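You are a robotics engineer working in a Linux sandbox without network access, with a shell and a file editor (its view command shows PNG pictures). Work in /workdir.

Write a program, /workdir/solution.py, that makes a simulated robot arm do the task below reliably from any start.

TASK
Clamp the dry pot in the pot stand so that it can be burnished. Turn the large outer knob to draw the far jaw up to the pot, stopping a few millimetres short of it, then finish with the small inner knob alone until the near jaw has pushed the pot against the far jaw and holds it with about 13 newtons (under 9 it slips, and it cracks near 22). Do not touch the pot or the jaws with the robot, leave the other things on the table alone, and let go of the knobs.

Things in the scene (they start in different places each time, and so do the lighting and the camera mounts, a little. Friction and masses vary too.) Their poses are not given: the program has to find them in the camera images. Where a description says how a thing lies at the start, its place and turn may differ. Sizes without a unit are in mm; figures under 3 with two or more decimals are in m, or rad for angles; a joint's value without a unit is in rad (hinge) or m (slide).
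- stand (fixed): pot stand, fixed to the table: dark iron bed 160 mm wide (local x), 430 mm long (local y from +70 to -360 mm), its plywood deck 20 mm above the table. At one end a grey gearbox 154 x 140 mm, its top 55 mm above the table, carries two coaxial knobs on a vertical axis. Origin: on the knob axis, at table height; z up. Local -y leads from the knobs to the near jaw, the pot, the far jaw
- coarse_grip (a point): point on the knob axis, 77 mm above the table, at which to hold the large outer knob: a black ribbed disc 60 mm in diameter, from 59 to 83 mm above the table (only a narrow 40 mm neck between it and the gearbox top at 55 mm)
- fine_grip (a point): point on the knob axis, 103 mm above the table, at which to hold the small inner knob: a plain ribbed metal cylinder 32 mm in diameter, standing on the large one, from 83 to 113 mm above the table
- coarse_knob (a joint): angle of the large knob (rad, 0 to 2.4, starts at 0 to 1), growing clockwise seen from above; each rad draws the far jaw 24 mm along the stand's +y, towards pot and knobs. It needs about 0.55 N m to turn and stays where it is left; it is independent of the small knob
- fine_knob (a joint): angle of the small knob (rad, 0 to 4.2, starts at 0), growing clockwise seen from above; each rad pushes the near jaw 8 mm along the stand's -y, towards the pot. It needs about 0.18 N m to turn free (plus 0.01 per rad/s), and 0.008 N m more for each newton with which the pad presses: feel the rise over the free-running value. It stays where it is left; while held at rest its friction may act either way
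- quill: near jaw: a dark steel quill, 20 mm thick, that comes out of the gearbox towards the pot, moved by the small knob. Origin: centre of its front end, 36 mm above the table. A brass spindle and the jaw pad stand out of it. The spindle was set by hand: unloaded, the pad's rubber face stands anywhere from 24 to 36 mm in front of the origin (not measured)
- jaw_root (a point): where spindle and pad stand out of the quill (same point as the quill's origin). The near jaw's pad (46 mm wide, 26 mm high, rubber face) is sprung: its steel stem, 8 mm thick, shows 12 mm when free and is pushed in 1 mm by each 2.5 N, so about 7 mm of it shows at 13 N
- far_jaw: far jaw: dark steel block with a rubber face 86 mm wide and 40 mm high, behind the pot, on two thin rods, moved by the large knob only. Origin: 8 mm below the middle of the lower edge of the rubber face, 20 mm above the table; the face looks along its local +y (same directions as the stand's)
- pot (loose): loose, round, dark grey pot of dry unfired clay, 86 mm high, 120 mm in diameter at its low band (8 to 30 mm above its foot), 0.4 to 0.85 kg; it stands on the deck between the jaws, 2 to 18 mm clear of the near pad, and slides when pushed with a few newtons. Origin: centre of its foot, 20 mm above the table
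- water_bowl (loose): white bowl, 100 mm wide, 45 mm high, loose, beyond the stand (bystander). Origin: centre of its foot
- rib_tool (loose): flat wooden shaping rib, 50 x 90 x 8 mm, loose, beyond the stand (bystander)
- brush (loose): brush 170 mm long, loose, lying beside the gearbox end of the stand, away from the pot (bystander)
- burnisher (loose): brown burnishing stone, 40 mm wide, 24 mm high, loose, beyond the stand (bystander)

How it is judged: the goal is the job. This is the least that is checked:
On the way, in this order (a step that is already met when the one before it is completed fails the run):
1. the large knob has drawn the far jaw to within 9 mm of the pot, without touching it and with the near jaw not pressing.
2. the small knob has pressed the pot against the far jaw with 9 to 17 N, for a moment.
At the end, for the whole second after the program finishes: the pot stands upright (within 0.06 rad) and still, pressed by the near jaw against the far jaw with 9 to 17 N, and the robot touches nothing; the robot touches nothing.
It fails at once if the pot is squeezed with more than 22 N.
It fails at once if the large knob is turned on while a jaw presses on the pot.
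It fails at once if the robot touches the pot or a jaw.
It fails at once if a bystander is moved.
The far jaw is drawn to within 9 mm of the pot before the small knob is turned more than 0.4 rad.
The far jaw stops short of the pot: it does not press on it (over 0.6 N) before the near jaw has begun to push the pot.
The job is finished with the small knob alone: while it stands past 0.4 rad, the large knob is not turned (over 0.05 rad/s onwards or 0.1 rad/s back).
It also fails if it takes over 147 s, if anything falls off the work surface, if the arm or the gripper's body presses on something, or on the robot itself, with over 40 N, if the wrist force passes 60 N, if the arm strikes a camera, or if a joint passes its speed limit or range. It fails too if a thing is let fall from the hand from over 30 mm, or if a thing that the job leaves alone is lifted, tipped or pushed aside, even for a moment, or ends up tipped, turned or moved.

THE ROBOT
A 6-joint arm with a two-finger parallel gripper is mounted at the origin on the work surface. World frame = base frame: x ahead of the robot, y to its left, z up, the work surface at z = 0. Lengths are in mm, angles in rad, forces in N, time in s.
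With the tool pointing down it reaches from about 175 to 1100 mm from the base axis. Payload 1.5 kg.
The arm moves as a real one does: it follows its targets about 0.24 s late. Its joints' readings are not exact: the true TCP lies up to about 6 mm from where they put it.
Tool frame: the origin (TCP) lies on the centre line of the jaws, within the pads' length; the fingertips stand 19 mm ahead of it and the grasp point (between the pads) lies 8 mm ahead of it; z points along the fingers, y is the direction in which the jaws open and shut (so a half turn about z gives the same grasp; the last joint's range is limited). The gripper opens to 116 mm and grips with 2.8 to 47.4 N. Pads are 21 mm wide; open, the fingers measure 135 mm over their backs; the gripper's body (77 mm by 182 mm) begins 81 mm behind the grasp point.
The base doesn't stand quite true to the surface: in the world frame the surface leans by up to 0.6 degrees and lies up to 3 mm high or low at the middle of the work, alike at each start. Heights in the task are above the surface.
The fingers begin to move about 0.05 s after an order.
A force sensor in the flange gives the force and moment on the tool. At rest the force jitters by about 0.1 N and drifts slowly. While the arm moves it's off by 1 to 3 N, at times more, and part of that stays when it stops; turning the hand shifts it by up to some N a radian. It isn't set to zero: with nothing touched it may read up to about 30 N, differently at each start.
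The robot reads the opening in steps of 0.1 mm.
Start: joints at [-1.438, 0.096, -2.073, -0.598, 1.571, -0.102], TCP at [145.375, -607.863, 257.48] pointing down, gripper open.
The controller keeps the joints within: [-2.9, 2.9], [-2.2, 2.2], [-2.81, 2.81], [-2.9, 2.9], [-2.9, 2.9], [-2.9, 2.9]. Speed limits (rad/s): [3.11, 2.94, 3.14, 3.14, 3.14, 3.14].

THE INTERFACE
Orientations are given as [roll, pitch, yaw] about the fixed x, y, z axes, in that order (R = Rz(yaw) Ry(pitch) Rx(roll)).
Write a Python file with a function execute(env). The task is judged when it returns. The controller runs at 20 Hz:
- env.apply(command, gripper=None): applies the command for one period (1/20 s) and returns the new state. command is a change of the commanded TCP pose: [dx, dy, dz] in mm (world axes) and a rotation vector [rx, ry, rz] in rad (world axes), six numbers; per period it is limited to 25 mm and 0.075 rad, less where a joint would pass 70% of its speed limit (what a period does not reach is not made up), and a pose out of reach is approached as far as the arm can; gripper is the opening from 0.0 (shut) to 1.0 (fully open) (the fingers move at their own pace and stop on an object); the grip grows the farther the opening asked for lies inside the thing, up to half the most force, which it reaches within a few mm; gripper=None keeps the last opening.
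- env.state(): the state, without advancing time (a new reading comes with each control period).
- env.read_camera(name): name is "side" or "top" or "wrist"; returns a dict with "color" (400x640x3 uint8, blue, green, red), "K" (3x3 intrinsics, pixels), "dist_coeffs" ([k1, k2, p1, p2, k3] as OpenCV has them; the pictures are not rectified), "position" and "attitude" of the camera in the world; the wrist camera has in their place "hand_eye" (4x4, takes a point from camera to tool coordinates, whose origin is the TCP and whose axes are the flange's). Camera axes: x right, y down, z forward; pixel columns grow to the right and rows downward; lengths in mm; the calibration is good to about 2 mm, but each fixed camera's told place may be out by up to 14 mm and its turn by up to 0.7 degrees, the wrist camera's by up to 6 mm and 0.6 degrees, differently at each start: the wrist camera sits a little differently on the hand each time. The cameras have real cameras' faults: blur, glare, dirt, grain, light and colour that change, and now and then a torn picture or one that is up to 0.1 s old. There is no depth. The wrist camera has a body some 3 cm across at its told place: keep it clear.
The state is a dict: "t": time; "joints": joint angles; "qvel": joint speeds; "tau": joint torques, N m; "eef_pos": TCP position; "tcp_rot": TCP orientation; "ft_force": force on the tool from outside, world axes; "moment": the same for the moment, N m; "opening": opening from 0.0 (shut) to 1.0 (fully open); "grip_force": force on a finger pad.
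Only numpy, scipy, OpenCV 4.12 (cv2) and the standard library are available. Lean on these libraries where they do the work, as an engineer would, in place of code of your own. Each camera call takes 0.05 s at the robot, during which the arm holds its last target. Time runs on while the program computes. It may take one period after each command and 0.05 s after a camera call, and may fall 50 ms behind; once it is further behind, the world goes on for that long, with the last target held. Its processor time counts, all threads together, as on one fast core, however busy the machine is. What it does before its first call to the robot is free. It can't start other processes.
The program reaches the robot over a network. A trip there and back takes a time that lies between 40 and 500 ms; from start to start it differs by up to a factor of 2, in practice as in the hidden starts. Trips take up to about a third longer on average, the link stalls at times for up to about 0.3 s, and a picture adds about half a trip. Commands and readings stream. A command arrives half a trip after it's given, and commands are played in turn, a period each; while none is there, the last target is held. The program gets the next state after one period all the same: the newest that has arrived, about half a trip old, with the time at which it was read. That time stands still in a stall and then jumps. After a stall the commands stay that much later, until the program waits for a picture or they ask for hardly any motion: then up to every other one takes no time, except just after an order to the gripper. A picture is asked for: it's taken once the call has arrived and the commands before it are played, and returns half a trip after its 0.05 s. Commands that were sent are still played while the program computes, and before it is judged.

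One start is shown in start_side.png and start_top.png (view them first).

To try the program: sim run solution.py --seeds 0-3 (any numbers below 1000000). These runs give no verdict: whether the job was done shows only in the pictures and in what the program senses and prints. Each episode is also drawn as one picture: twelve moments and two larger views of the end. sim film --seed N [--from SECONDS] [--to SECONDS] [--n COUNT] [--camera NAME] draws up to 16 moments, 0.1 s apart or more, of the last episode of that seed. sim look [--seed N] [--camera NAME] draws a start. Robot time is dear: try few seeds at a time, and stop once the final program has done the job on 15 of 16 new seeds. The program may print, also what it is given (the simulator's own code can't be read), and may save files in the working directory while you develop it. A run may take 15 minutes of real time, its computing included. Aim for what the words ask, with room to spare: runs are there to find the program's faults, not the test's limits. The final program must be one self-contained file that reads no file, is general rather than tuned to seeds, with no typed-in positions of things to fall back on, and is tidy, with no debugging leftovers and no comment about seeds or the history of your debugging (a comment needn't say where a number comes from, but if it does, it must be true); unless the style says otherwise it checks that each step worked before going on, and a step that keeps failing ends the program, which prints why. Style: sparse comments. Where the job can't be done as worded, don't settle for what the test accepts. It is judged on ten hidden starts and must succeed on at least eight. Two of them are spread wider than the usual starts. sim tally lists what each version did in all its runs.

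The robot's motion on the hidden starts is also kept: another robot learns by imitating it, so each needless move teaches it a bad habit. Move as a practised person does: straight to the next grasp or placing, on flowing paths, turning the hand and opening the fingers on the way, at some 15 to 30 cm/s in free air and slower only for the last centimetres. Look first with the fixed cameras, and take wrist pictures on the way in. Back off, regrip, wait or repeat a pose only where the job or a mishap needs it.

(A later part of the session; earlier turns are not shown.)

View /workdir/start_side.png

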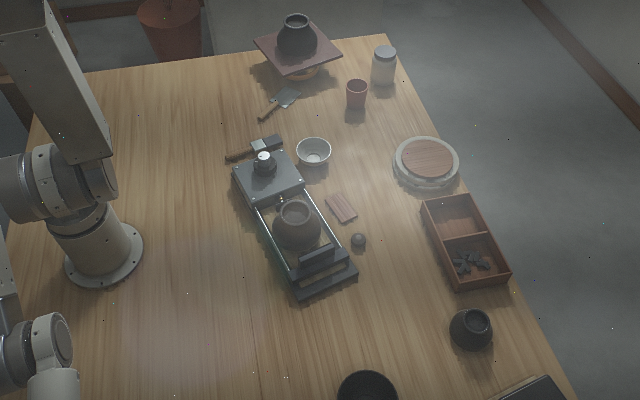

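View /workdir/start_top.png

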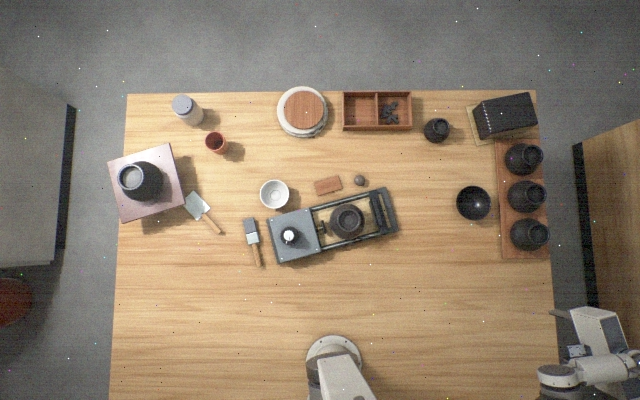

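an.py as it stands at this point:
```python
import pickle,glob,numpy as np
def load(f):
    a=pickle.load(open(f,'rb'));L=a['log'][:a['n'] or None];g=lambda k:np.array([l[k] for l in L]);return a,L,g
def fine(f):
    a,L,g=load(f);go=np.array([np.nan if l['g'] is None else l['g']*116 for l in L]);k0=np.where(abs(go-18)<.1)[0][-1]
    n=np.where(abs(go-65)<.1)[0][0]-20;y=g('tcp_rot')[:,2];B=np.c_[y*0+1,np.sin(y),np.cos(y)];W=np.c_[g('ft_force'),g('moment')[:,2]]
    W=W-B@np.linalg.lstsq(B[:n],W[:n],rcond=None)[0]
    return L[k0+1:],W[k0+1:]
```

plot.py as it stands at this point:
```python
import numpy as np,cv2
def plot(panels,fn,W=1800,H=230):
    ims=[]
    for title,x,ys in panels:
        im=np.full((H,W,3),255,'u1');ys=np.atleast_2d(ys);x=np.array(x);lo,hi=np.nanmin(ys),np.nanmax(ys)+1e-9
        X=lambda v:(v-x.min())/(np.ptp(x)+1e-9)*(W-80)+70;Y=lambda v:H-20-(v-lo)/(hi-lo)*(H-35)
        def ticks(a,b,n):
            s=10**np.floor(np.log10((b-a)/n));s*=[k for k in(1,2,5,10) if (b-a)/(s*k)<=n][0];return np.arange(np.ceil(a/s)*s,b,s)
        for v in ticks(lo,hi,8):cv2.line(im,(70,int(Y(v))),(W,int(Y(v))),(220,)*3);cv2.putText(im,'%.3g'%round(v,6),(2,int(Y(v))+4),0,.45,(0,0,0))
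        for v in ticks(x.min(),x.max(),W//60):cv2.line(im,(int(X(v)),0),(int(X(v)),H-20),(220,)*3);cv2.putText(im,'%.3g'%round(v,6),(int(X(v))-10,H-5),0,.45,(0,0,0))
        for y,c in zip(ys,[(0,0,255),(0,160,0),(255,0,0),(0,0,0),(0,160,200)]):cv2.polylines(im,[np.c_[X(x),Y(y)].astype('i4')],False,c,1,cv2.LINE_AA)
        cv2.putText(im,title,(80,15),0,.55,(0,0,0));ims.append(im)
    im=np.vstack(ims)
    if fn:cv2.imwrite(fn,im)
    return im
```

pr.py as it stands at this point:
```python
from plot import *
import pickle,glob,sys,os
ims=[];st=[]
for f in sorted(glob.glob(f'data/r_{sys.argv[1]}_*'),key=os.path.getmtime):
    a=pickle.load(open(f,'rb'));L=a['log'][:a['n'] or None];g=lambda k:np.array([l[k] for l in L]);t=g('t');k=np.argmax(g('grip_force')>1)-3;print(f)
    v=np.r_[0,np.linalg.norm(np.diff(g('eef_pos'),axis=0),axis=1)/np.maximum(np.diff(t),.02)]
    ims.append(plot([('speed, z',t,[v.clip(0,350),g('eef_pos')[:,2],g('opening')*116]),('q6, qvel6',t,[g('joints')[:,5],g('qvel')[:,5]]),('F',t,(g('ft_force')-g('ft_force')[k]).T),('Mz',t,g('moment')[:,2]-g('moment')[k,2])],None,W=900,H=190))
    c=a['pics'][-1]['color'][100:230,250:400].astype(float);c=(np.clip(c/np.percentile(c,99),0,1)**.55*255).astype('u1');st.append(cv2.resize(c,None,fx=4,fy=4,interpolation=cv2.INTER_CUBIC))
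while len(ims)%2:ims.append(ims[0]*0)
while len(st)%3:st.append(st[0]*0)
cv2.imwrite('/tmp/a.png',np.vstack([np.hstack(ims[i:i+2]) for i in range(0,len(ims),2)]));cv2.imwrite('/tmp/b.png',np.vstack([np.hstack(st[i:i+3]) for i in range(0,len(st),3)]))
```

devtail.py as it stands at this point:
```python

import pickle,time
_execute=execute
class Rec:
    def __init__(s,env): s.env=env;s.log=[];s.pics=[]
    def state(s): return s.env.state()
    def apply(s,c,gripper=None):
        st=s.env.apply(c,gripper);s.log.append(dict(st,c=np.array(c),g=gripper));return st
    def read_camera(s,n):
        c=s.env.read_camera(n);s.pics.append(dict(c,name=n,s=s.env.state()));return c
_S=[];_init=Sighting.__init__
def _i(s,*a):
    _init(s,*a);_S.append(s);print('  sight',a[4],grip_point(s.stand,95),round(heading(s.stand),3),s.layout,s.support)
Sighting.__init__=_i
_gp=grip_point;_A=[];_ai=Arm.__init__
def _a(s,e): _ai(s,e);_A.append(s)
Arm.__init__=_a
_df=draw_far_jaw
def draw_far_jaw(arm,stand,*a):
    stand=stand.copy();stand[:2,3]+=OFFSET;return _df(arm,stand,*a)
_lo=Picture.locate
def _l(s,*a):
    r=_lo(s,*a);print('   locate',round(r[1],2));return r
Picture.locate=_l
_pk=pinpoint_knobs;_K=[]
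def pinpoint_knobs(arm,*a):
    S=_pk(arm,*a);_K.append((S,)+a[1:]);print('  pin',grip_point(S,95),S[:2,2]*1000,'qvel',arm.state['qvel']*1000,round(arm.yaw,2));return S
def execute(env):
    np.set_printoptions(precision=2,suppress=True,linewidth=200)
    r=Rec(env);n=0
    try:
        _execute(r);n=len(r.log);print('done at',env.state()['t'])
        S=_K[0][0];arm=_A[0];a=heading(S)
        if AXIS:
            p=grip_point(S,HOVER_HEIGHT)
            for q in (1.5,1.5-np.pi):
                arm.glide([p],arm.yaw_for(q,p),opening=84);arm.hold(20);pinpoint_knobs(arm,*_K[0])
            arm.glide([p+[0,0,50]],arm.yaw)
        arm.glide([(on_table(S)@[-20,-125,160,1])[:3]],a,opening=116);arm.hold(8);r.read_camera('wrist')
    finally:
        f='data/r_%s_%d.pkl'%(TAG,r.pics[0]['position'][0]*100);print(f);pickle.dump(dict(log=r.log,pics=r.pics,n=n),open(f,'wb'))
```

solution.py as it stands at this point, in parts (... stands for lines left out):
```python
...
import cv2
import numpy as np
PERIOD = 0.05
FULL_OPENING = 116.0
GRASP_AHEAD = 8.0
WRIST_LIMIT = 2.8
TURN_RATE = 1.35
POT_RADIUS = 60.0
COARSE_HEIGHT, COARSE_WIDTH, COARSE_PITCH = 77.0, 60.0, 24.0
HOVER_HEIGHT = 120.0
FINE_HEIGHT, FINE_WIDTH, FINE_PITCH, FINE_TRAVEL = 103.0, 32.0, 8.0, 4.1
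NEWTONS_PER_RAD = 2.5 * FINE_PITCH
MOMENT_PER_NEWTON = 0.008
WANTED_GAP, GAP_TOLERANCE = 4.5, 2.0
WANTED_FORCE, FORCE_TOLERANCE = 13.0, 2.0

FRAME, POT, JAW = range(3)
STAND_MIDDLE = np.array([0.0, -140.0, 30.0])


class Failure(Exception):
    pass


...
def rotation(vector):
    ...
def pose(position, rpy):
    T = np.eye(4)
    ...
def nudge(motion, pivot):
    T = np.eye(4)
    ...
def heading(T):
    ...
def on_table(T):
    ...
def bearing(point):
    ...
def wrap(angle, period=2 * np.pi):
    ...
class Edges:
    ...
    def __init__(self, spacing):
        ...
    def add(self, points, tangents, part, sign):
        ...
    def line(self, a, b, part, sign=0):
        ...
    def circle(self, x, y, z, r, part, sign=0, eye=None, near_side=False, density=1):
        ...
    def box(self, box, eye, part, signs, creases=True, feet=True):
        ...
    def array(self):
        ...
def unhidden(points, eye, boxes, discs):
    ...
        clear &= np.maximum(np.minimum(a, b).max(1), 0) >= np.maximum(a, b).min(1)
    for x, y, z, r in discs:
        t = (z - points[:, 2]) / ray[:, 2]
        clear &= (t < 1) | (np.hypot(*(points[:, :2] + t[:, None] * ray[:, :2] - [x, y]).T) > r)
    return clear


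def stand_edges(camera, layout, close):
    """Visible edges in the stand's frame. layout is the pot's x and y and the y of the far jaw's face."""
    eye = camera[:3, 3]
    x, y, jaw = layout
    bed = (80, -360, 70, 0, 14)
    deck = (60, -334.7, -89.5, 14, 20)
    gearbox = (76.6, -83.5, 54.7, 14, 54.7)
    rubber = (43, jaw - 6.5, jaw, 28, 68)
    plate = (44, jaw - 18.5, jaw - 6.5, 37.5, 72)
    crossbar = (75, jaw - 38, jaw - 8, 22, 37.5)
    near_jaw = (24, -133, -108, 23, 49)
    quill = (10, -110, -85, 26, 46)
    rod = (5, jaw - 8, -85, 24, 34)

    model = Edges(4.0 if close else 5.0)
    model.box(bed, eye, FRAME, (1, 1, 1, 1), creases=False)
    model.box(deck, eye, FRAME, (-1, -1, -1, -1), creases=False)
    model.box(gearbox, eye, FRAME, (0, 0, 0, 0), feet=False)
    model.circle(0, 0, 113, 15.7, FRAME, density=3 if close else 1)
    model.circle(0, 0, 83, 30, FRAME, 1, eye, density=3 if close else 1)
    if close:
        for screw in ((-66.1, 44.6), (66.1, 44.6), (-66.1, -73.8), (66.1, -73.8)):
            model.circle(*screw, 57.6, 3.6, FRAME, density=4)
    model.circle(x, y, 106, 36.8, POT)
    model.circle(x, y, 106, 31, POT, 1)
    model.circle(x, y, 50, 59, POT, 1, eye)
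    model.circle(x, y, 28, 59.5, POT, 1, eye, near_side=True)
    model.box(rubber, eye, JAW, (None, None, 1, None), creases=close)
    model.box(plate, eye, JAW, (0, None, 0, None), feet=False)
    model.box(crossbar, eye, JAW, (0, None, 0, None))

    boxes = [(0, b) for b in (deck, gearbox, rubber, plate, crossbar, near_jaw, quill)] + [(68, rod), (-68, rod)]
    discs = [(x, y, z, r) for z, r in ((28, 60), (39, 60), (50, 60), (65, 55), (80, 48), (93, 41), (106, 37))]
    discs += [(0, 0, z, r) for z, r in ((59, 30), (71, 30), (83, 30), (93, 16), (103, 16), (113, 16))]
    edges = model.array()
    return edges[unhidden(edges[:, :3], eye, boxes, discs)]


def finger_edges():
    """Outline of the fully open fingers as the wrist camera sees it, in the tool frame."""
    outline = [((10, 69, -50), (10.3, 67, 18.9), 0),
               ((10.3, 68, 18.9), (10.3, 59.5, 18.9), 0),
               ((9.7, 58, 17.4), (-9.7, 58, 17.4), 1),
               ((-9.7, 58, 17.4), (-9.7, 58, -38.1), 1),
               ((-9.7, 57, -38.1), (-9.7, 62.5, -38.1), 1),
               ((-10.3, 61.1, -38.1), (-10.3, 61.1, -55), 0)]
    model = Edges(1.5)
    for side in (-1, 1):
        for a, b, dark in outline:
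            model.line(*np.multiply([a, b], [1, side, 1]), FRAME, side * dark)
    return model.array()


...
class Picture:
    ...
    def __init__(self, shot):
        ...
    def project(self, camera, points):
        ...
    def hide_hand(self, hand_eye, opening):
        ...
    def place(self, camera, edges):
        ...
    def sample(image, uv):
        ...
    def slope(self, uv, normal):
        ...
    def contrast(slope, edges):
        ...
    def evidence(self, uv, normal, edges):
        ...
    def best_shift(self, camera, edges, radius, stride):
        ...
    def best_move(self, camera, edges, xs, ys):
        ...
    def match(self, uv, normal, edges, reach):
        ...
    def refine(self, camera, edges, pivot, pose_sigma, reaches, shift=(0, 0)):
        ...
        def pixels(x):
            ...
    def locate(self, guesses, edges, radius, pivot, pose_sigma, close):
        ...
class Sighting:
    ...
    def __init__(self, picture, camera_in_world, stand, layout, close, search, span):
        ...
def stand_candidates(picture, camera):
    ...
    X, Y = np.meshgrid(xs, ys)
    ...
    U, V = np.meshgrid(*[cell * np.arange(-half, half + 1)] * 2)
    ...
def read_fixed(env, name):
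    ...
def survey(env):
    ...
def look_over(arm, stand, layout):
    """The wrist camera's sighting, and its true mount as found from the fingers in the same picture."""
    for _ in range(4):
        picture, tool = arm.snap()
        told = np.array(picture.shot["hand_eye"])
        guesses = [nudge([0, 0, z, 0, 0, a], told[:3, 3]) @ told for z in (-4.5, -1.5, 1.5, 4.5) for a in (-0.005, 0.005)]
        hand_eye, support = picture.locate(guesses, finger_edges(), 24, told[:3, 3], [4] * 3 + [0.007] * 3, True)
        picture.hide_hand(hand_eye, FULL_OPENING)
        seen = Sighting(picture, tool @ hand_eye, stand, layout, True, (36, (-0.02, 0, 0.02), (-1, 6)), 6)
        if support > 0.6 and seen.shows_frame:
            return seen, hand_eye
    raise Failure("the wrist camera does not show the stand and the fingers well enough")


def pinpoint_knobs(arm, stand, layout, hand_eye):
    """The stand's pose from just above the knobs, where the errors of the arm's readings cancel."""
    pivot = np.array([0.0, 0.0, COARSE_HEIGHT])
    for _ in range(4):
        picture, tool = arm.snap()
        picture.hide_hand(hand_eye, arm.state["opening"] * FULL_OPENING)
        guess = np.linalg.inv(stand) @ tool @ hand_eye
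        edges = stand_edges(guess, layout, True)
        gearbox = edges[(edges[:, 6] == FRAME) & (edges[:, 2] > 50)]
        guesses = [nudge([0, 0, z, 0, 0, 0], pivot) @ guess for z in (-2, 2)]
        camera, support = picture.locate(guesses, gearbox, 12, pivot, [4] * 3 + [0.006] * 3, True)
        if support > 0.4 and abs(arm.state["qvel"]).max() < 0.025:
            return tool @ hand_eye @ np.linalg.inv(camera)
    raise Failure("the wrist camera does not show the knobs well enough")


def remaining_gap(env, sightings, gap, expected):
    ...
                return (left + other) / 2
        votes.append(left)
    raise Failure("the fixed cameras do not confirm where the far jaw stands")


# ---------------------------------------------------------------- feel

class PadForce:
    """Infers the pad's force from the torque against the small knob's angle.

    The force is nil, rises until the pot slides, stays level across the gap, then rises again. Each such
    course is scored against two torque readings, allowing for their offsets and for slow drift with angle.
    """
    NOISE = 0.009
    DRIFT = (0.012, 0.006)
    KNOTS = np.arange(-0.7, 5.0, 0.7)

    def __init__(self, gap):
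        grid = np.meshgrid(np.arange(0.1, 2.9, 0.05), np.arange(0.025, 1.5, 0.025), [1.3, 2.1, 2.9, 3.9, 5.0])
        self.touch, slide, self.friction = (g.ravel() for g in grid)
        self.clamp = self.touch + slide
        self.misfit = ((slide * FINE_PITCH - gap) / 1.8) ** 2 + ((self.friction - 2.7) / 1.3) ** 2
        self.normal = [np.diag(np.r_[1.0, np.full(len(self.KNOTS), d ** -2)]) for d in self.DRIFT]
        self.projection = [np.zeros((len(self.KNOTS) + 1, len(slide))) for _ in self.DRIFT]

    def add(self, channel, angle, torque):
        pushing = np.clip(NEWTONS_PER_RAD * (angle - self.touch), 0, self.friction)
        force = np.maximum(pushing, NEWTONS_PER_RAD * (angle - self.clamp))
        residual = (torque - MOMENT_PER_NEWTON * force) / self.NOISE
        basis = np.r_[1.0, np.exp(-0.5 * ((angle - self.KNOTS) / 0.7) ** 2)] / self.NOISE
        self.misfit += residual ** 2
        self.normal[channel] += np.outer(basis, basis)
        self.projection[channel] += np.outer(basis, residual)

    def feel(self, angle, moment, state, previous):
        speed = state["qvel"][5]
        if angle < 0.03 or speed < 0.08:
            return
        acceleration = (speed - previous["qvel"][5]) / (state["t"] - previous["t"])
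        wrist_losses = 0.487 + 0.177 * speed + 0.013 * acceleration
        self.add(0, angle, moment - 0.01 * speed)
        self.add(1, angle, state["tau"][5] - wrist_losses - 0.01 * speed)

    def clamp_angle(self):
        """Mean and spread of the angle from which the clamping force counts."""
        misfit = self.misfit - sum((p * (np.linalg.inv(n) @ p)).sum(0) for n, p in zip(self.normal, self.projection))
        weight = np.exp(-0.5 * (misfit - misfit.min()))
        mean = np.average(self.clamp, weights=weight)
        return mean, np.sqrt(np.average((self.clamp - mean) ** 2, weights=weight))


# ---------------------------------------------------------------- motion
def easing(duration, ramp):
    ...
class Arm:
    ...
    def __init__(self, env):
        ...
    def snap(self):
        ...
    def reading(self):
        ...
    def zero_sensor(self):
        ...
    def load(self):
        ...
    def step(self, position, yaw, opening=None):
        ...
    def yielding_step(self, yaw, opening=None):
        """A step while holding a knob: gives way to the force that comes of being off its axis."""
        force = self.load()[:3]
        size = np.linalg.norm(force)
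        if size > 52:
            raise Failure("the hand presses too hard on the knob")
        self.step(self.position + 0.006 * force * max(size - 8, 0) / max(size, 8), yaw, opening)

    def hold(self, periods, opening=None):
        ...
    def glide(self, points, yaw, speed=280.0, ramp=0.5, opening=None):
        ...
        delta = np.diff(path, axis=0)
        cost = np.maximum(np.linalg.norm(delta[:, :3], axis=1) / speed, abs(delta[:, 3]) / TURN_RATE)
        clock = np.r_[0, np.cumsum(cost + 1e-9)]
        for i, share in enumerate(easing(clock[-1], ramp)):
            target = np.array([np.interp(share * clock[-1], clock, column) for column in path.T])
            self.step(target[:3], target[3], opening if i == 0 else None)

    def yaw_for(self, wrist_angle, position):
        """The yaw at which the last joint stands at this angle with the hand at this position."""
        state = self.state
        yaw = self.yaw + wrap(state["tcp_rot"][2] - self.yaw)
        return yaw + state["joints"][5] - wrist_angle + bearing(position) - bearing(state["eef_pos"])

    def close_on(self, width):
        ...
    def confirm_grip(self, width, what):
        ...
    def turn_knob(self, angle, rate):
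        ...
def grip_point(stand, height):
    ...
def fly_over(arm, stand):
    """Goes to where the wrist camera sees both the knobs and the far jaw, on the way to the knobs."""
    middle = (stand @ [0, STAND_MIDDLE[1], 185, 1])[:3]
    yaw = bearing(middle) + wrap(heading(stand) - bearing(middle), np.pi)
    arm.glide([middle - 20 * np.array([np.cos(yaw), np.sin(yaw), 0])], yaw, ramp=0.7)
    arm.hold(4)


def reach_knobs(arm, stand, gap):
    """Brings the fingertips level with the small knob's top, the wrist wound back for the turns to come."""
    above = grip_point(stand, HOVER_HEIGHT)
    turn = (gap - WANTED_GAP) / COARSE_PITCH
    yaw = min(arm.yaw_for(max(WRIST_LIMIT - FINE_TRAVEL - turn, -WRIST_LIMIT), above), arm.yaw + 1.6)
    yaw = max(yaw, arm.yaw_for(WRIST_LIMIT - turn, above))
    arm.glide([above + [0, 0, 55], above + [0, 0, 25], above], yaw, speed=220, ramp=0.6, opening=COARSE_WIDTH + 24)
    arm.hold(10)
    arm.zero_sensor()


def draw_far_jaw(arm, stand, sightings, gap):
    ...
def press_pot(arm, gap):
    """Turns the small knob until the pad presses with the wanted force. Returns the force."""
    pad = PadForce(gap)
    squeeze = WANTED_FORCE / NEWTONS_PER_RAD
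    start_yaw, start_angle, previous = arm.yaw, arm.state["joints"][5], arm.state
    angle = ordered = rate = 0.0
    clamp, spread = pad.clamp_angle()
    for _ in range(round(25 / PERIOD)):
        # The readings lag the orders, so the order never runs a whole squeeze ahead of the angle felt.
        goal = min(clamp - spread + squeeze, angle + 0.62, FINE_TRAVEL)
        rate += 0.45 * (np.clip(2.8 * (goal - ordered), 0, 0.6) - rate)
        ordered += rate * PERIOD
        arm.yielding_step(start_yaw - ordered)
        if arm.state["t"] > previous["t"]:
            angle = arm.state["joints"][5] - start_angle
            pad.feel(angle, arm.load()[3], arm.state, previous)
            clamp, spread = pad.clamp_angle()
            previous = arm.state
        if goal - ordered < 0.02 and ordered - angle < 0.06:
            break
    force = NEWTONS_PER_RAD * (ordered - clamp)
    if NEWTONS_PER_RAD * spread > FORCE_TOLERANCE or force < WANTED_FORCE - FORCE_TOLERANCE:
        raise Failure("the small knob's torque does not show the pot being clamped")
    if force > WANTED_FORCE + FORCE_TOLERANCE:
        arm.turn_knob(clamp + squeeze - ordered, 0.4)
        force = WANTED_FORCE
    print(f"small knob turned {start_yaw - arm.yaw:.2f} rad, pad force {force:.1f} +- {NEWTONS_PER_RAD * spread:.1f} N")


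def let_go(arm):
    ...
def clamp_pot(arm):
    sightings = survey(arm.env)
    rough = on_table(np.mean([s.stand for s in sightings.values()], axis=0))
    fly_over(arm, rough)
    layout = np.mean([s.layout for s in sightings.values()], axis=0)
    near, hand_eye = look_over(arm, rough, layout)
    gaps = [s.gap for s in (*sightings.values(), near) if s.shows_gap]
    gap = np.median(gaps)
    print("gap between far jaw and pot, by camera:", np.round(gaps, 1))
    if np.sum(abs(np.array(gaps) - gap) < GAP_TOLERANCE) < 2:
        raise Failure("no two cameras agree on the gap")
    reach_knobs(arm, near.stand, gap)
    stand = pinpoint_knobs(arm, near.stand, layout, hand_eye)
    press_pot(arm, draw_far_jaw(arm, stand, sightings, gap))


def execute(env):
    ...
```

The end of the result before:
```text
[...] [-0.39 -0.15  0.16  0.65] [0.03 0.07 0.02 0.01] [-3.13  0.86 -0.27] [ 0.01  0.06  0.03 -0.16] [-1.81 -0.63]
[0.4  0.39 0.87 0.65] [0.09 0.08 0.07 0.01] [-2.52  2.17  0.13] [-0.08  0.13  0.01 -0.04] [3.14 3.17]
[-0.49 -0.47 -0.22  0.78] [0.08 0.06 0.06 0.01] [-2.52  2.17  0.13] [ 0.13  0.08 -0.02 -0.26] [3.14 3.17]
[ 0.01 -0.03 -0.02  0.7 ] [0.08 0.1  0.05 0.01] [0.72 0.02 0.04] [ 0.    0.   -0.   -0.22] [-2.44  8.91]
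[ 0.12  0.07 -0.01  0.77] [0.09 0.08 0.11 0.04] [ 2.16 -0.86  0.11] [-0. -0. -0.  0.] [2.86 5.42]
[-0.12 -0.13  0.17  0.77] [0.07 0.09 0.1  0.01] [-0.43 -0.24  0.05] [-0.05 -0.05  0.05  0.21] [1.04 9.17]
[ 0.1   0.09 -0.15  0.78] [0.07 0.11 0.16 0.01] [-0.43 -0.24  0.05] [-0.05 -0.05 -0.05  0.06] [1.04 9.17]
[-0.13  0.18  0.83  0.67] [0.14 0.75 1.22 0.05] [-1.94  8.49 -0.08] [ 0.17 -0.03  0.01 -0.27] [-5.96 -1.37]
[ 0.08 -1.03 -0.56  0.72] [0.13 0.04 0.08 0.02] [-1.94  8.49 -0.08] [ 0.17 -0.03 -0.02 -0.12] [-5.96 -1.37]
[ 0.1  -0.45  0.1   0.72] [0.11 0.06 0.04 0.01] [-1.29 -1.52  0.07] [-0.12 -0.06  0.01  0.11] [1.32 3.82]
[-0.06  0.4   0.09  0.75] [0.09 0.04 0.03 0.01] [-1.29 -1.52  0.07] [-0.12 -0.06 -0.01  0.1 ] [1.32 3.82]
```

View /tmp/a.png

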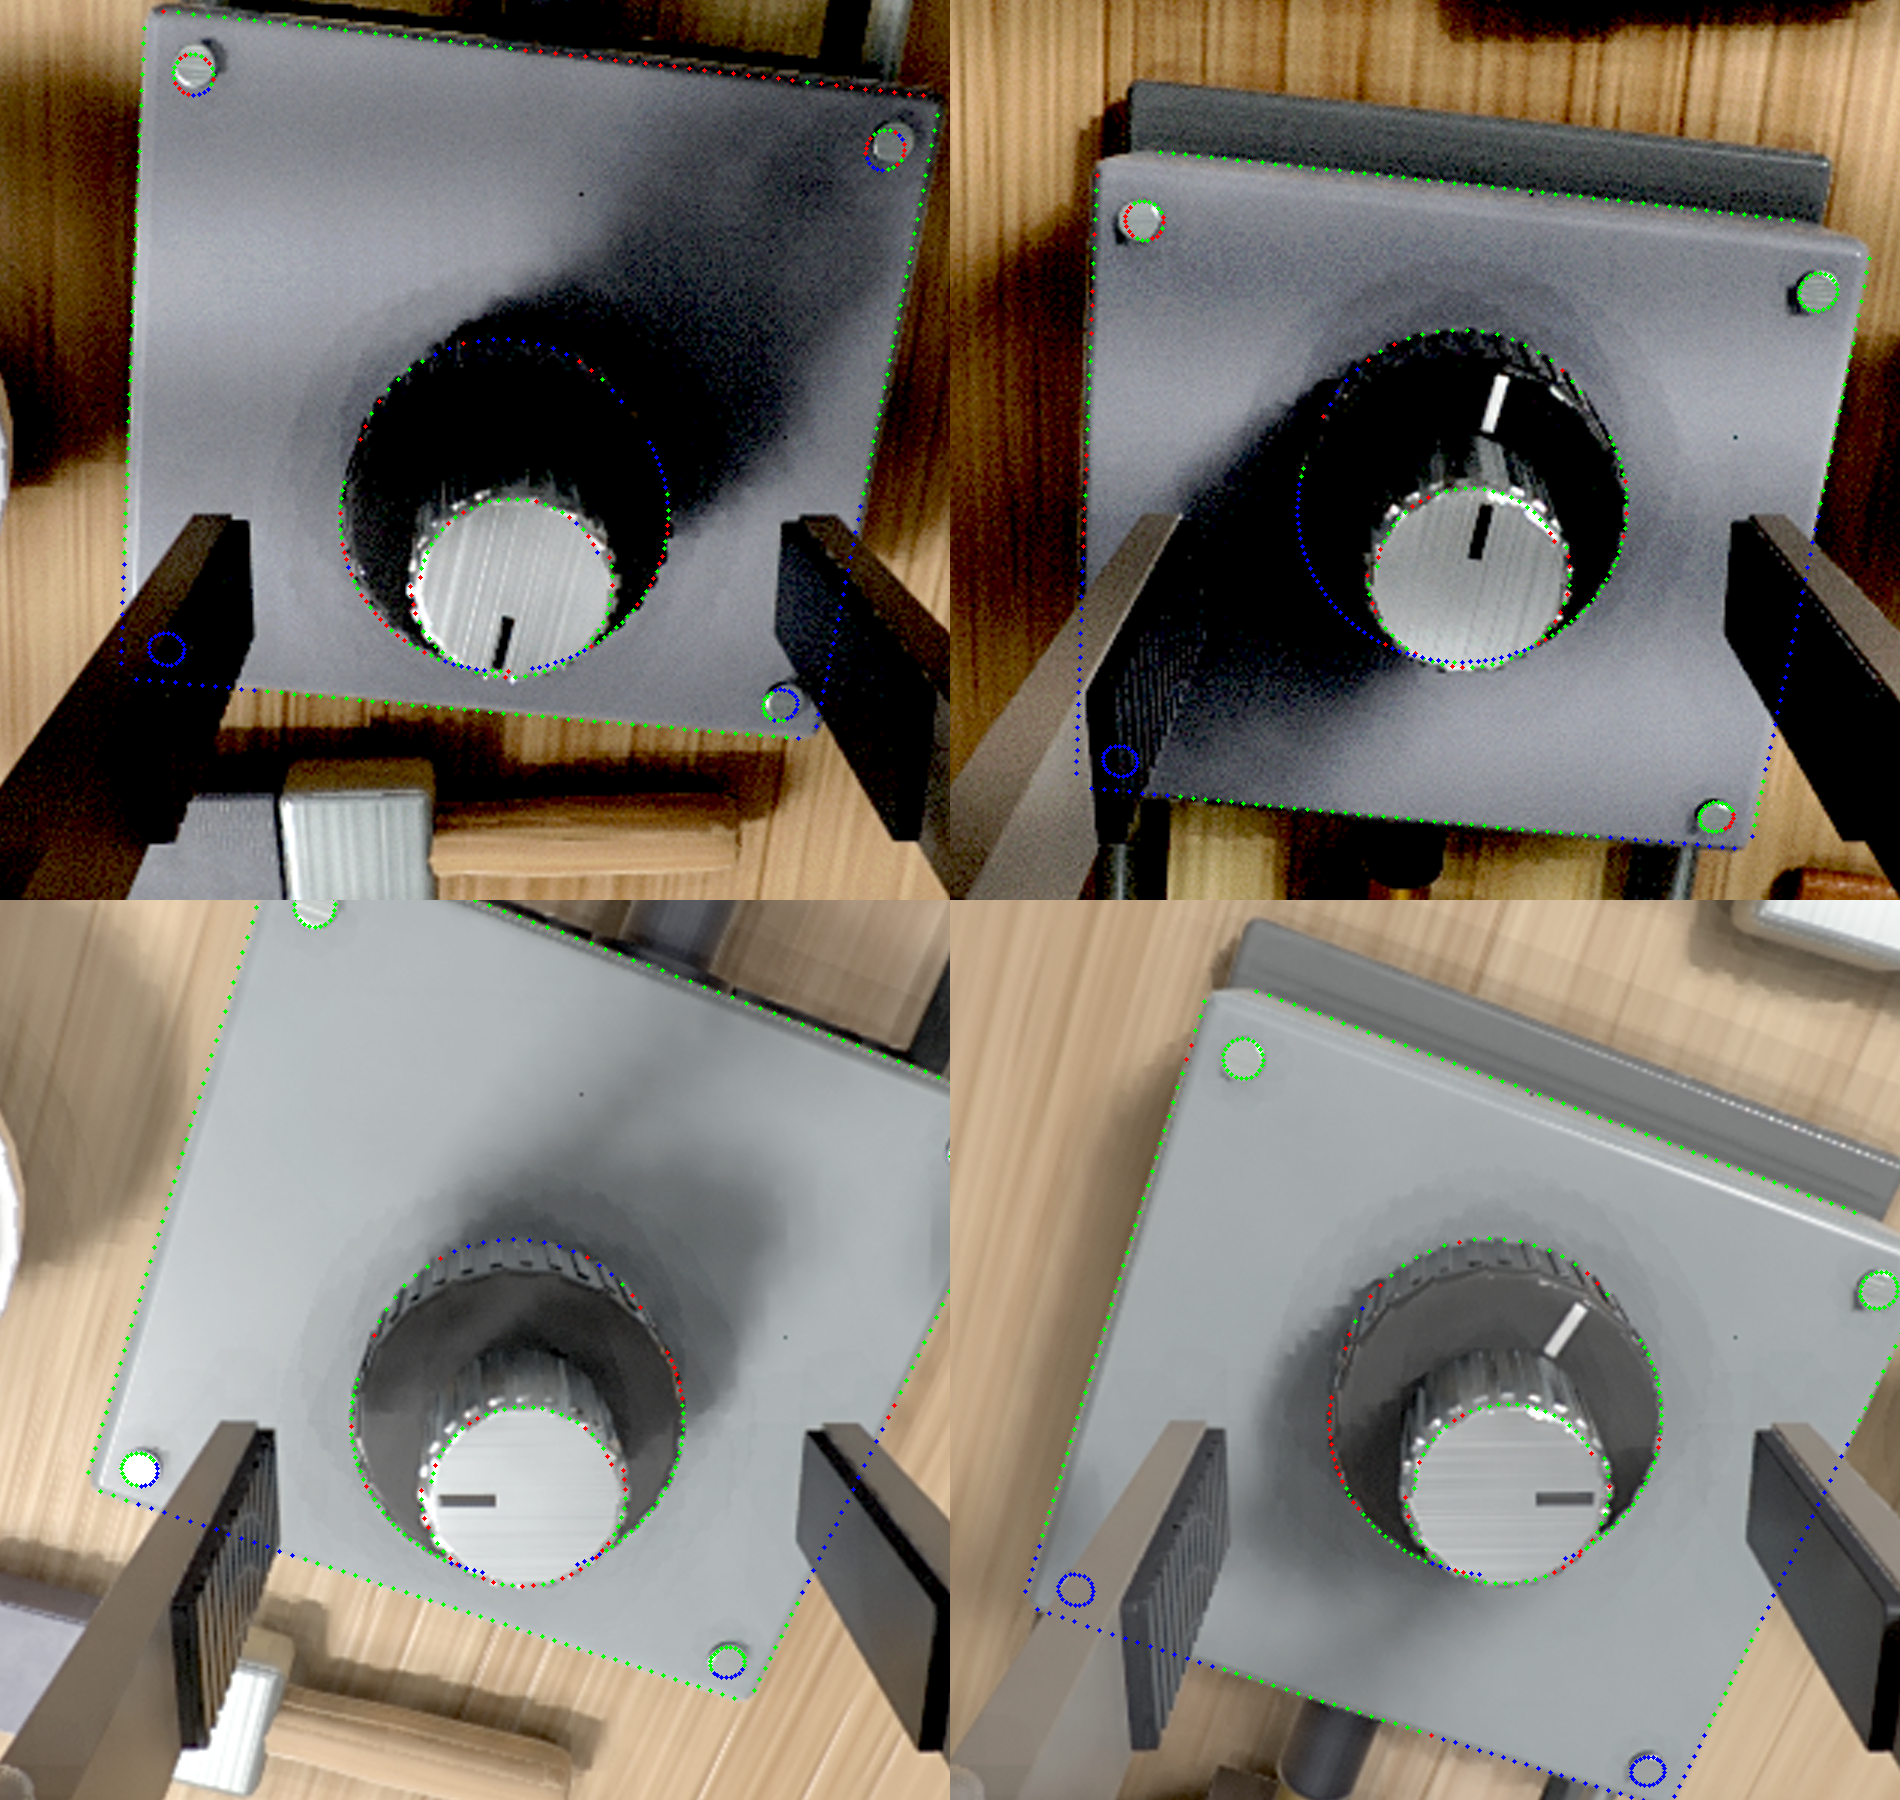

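```bash
cd /workdir; python3 - <<'E'
s=open('solution.py').read()
def R(a,b):
    global s
    assert s.count(a)==1,a
    s=s.replace(a,b)
def B(a,z,b):
    global s
    i=s.index(a);j=s.index(z,i);s=s[:i]+b+s[j:]
R("def stand_edges(","""def gearbox_edges(eye):
    \"\"\"Close-range model of the gearbox and knobs. It leaves out the bevelled creases, which shift with the light.\"\"\"
    model = Edges(3.0)
    model.box((77.2, -85.1, 55.1, 14, 53.8), eye, FRAME, (0, 0, 0, 0), creases=False, feet=False)
    if eye[1] > 55:
        model.line((77, 55, 14), (-77, 55, 14), FRAME, -1)
    model.circle(0, 0, 113, 14.8, FRAME, -1, eye, near_side=True, density=2)
    model.circle(0, 0, 113, 16.1, FRAME, 0, eye, density=2)
    model.circle(0, 0, 83, 30.3, FRAME, 1, eye, density=2)
    model.circle(0, 0, 59, 29.8, FRAME, 1, eye, near_side=True)
    for screw in ((-66.3, 44.5), (66.3, 44.5), (-66.3, -74), (66.3, -74)):
        model.circle(*screw, 58.7, 3.75, FRAME, density=3)
    edges = model.array()
    return edges[unhidden(edges[:, :3], eye, [], KNOB_DISCS)]


def stand_edges(""")
R("STAND_MIDDLE = np","KNOB_DISCS = [(0, 0, z, r) for z, r in ((59, 30), (71, 30), (83, 29), (93, 16), (103, 16), (113, 16))]\nSTAND_MIDDLE = np")
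B("    model.box(gearbox, eye","    model.circle(x, y, 106, 36.8","""    if close:
        model.rows.append(gearbox_edges(eye))
    else:
        model.box(gearbox, eye, FRAME, (0, 0, 0, 0), feet=False)
        model.circle(0, 0, 113, 16, FRAME)
        model.circle(0, 0, 83, 30, FRAME, 1, eye)
""")
R("""    discs += [(0, 0, z, r) for z, r in ((59, 30), (71, 30), (83, 30), (93, 16), (103, 16), (113, 16))]
""","")
R("eye, boxes, discs)]","eye, boxes, discs + KNOB_DISCS)]")
R("gearbox = (76.6, -83.5, 54.7, 14, 54.7)","gearbox = (76.6, -84, 54.7, 14, 53.8)")
B("    outline = [","    model = Edges(1.5)","""    outline = [((10.45, 69, -50), (10.75, 67, 18.9), 0),
               ((10.75, 68, 18.9), (10.75, 59.5, 18.9), 0),
               ((10.15, 58, 17.4), (-9.25, 58, 17.4), 1),
               ((-9.25, 58, 17.4), (-9.25, 58, -38.1), 1),
               ((-9.25, 57, -38.1), (-9.25, 62.5, -38.1), 1),
               ((-9.85, 61.1, -38.1), (-9.85, 61.1, -55), 0)]
""")
R("def pinpoint_knobs(arm, stand, layout, hand_eye)","def pinpoint_knobs(arm, stand, hand_eye)")
R("near.stand, layout, hand_eye)","near.stand, hand_eye)")
B("        edges = stand_edges(guess","            return tool @","""        guesses = [nudge([0, 0, z, 0, 0, 0], pivot) @ guess for z in (-3, -1, 1, 3)]
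        camera, support = picture.locate(guesses, gearbox_edges(guess[:3, 3]), 16, pivot, [4] * 3 + [0.005] * 3, True)
        if support > 0.45:
""")
R("""        picture, tool = arm.snap()
        picture.hide_hand(hand_eye, arm""","""        arm.settle()
        picture, tool = arm.snap()
        picture.hide_hand(hand_eye, arm""")
R("""    def yaw_for(""","""    def settle(self):
        \"\"\"The readings are a trip old, so an arm that reads nearly there is at rest by the time of a picture.\"\"\"
        for _ in range(round(2.5 / PERIOD)):
            if np.linalg.norm(self.state["eef_pos"] - self.position) < 2.5:
                return
            self.hold(1)

    def yaw_for(""")
R("""    arm.glide([above + [0, 0, 55], above + [0, 0, 25], above], yaw, speed=220, ramp=0.6, opening=COARSE_WIDTH + 24)
    arm.hold(10)
""","""    # Ending straight down lets no joint reverse late, which would leave the arm creeping.
    arm.glide([above + [0, 0, z] for z in (70, 70, 65, 40, 0)], yaw, speed=220, opening=COARSE_WIDTH + 24)
    arm.hold(6)
""")
R("STAND_MIDDLE[1], 185, 1]","STAND_MIDDLE[1], 195, 1]")
R("0.006 * force","0.002 * force")
B("class PadForce:","    def clamp_angle",'''class PadForce:
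    """Infers the pad's force from the torque against the small knob's angle.

    The force is nil, rises until the pot slides, stays level across the gap, then rises again. Each such
    course is scored against the flange's moment and the last joint's torque, allowing in each for an offset,
    a slow drift with angle, and a short lever for the side force.
    """
    NOISE, FREE_TORQUE = 0.008, 0.18
    OFFSET, DRIFT, LEVER = 0.03, 0.003, 0.001
    KNOTS = np.arange(-0.7, 5.0, 0.7)

    def __init__(self, gap):
        grid = np.meshgrid(np.arange(0.1, 2.9, 0.05), np.arange(0.025, 1.5, 0.025), [1.3, 1.9, 2.5, 3.2, 4.0, 5.0])
        self.touch, slide, self.friction = (g.ravel() for g in grid)
        self.clamp = self.touch + slide
        self.misfit = ((slide * FINE_PITCH - gap) / 1.6) ** 2 + ((self.friction - 2.4) / 1.2) ** 2
        terms = len(self.KNOTS) + 3
        self.normal = [np.eye(terms) for _ in range(2)]
        self.projection = [np.zeros((terms, len(slide))) for _ in range(2)]

    def feel(self, angle, load, state, previous):
        speed = state["qvel"][5]
        if angle < 0.02 or speed < 0.06:
            return
        acceleration = (speed - previous["qvel"][5]) / (state["t"] - previous["t"])
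        wrist_losses = 0.487 + 0.177 * speed + 0.013 * acceleration
        in_hand = load[:3] @ rotation([0, 0, state["tcp_rot"][2]])
        pushing = np.clip(NEWTONS_PER_RAD * (angle - self.touch), 0, self.friction)
        force = np.maximum(pushing, NEWTONS_PER_RAD * (angle - self.clamp))
        expected = self.FREE_TORQUE + 0.01 * speed + MOMENT_PER_NEWTON * force
        drift = self.DRIFT * np.exp(-0.5 * ((angle - self.KNOTS) / 0.7) ** 2)
        for i, (torque, side) in enumerate([(load[3], load[:2]), (state["tau"][5] - wrist_losses, in_hand[:2])]):
            residual = (torque - expected) / self.NOISE
            basis = np.r_[self.OFFSET, drift, self.LEVER * side] / self.NOISE
            self.misfit += residual ** 2
            self.normal[i] += np.outer(basis, basis)
            self.projection[i] += np.outer(basis, residual)

''')
R("arm.load()[3]","arm.load()")
open('solution.py','w').write(s)
E
sed -i 's/_K.append((S,)+a\[1:\])/_K.append((S,)+a[1:])/' devtail.py
cat > off4.py <<'E'
import sys,os
from an import *
from solution import *
from plot import plot
np.set_printoptions(precision=2,suppress=True,linewidth=200);cv2.setNumThreads(1)
class A:
    def __init__(s,c): s.c=c;s.state=c['s']
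    def snap(s): return Picture(s.c),pose(s.state['eef_pos'],s.state['tcp_rot'])
ims=[];PL=[]
for f in sorted(sum([glob.glob('data/'+k+'*') for k in sys.argv[1:]],[]),key=os.path.getmtime):
    a=pickle.load(open(f,'rb'))
    if 'pics' in a: P=a['pics'];last=P[-1];L,W=fine(f)
    else:
        P=[a['top'][0],a['side'][0],a['wrist'][1]];last=a['wrist'][3];LL=a['log'];g=lambda k:np.array([l[k] for l in LL]);n=np.argmax(g('grip_force')>1)-10;y=g('tcp_rot')[:,2];B=np.c_[y*0+1,np.sin(y),np.cos(y)]
        W=np.c_[g('ft_force'),g('moment')[:,2]];W=W-B@np.linalg.lstsq(B[:n],W[:n],rcond=None)[0];m=np.isin(g('tag'),['fine','hold']);W=W[m];L=[l for l,k in zip(LL,m) if k]
    class E:
        def read_camera(s,n): return P[n=='side']
    S=survey(E());rough=on_table(np.mean([s.stand for s in S.values()],0));lay=S['side'].layout;s0,H=look_over(A(P[2]),rough,lay)
    l2=np.array([lay[0],lay[1]-5.5,lay[1]-65.5]);s,_=look_over(A(last),rough,l2)
    pad=PadForce(4.5);pr=L[0];tr=[]
    for l,w in zip(L,W):
        if l['t']>pr['t'] and l['grip_force']>15:
            an=l['joints'][5]-L[0]['joints'][5];pad.feel(an,w,l,pr);pr=l;c=pad.clamp_angle();tr.append([an,*c,w[3],l['tau'][5]-.487-.177*l['qvel'][5],l['qvel'][5]])
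    tr=np.array(tr);k=tr[:,5]>.06
    PL.append(plot([(f,tr[k,0],tr[k,3:5].T),('clamp-angle',tr[k,0],np.clip([tr[k,1]-c[0],tr[k,1]-tr[k,2]-c[0]],-.5,.5))],None,W=900,H=170))
    est=20*(an-c[0]);print(f,'est %.1f +- %.1f'%(est,20*c[1]),'pot moved %.1f'%(s0.layout[1]-s.layout[1]),'final gap %.1f'%s.gap,s.support)
    p,T=A(last).snap();cam=np.linalg.inv(s.stand)@T@H;Y,X=np.meshgrid(np.arange(-112,-147,-1/16),np.arange(9,-9,-1/16))
    im=cv2.remap(last['color'],p.project(cam,np.dstack([X,Y,X*0+39])),None,cv2.INTER_CUBIC).astype(float);im=(np.clip(im/np.percentile(im,99.5),0,1)**.6*255).astype('u1')
    for k in range(35):cv2.line(im,(k*16,270 if k%5 else 255),(k*16,288),(0,0,255));
    cv2.putText(im,'%s est %.1f N = %.1f mm'%(f[5:-4],est,12-est/2.5),(5,18),0,.6,(0,255,0),2);ims.append(im)
while len(ims)%3:ims.append(ims[0]*0)
while len(PL)%2:PL.append(PL[0]*0)
cv2.imwrite('/tmp/b.png',np.vstack([np.hstack(ims[i:i+3]) for i in range(0,len(ims),3)]));cv2.imwrite('/tmp/c.png',np.vstack([np.hstack(PL[i:i+2]) for i in range(0,len(PL),2)]))
E
OMP_NUM_THREADS=1 python3 off4.py p2 r_b
```

View /tmp/b.png

View /tmp/c.png

```text
data/p2_459_93.pkl est 18.1 +- 0.9 pot moved 4.5 final gap 1.0 [0.81 0.49 0.49]
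data/p2_565_44.pkl est 14.3 +- 0.4 pot moved 3.5 final gap 0.6 [0.85 0.65 0.59]
data/r_b_37796.pkl est 10.5 +- 0.4 pot moved 4.2 final gap 1.2 [0.72 0.48 0.52]
data/r_b_36534.pkl est 11.2 +- 0.4 pot moved 4.7 final gap 0.3 [0.81 0.56 0.63]
data/r_b_39691.pkl est 21.1 +- 0.4 pot moved 5.4 final gap -0.0 [0.8  0.65 0.56]
```

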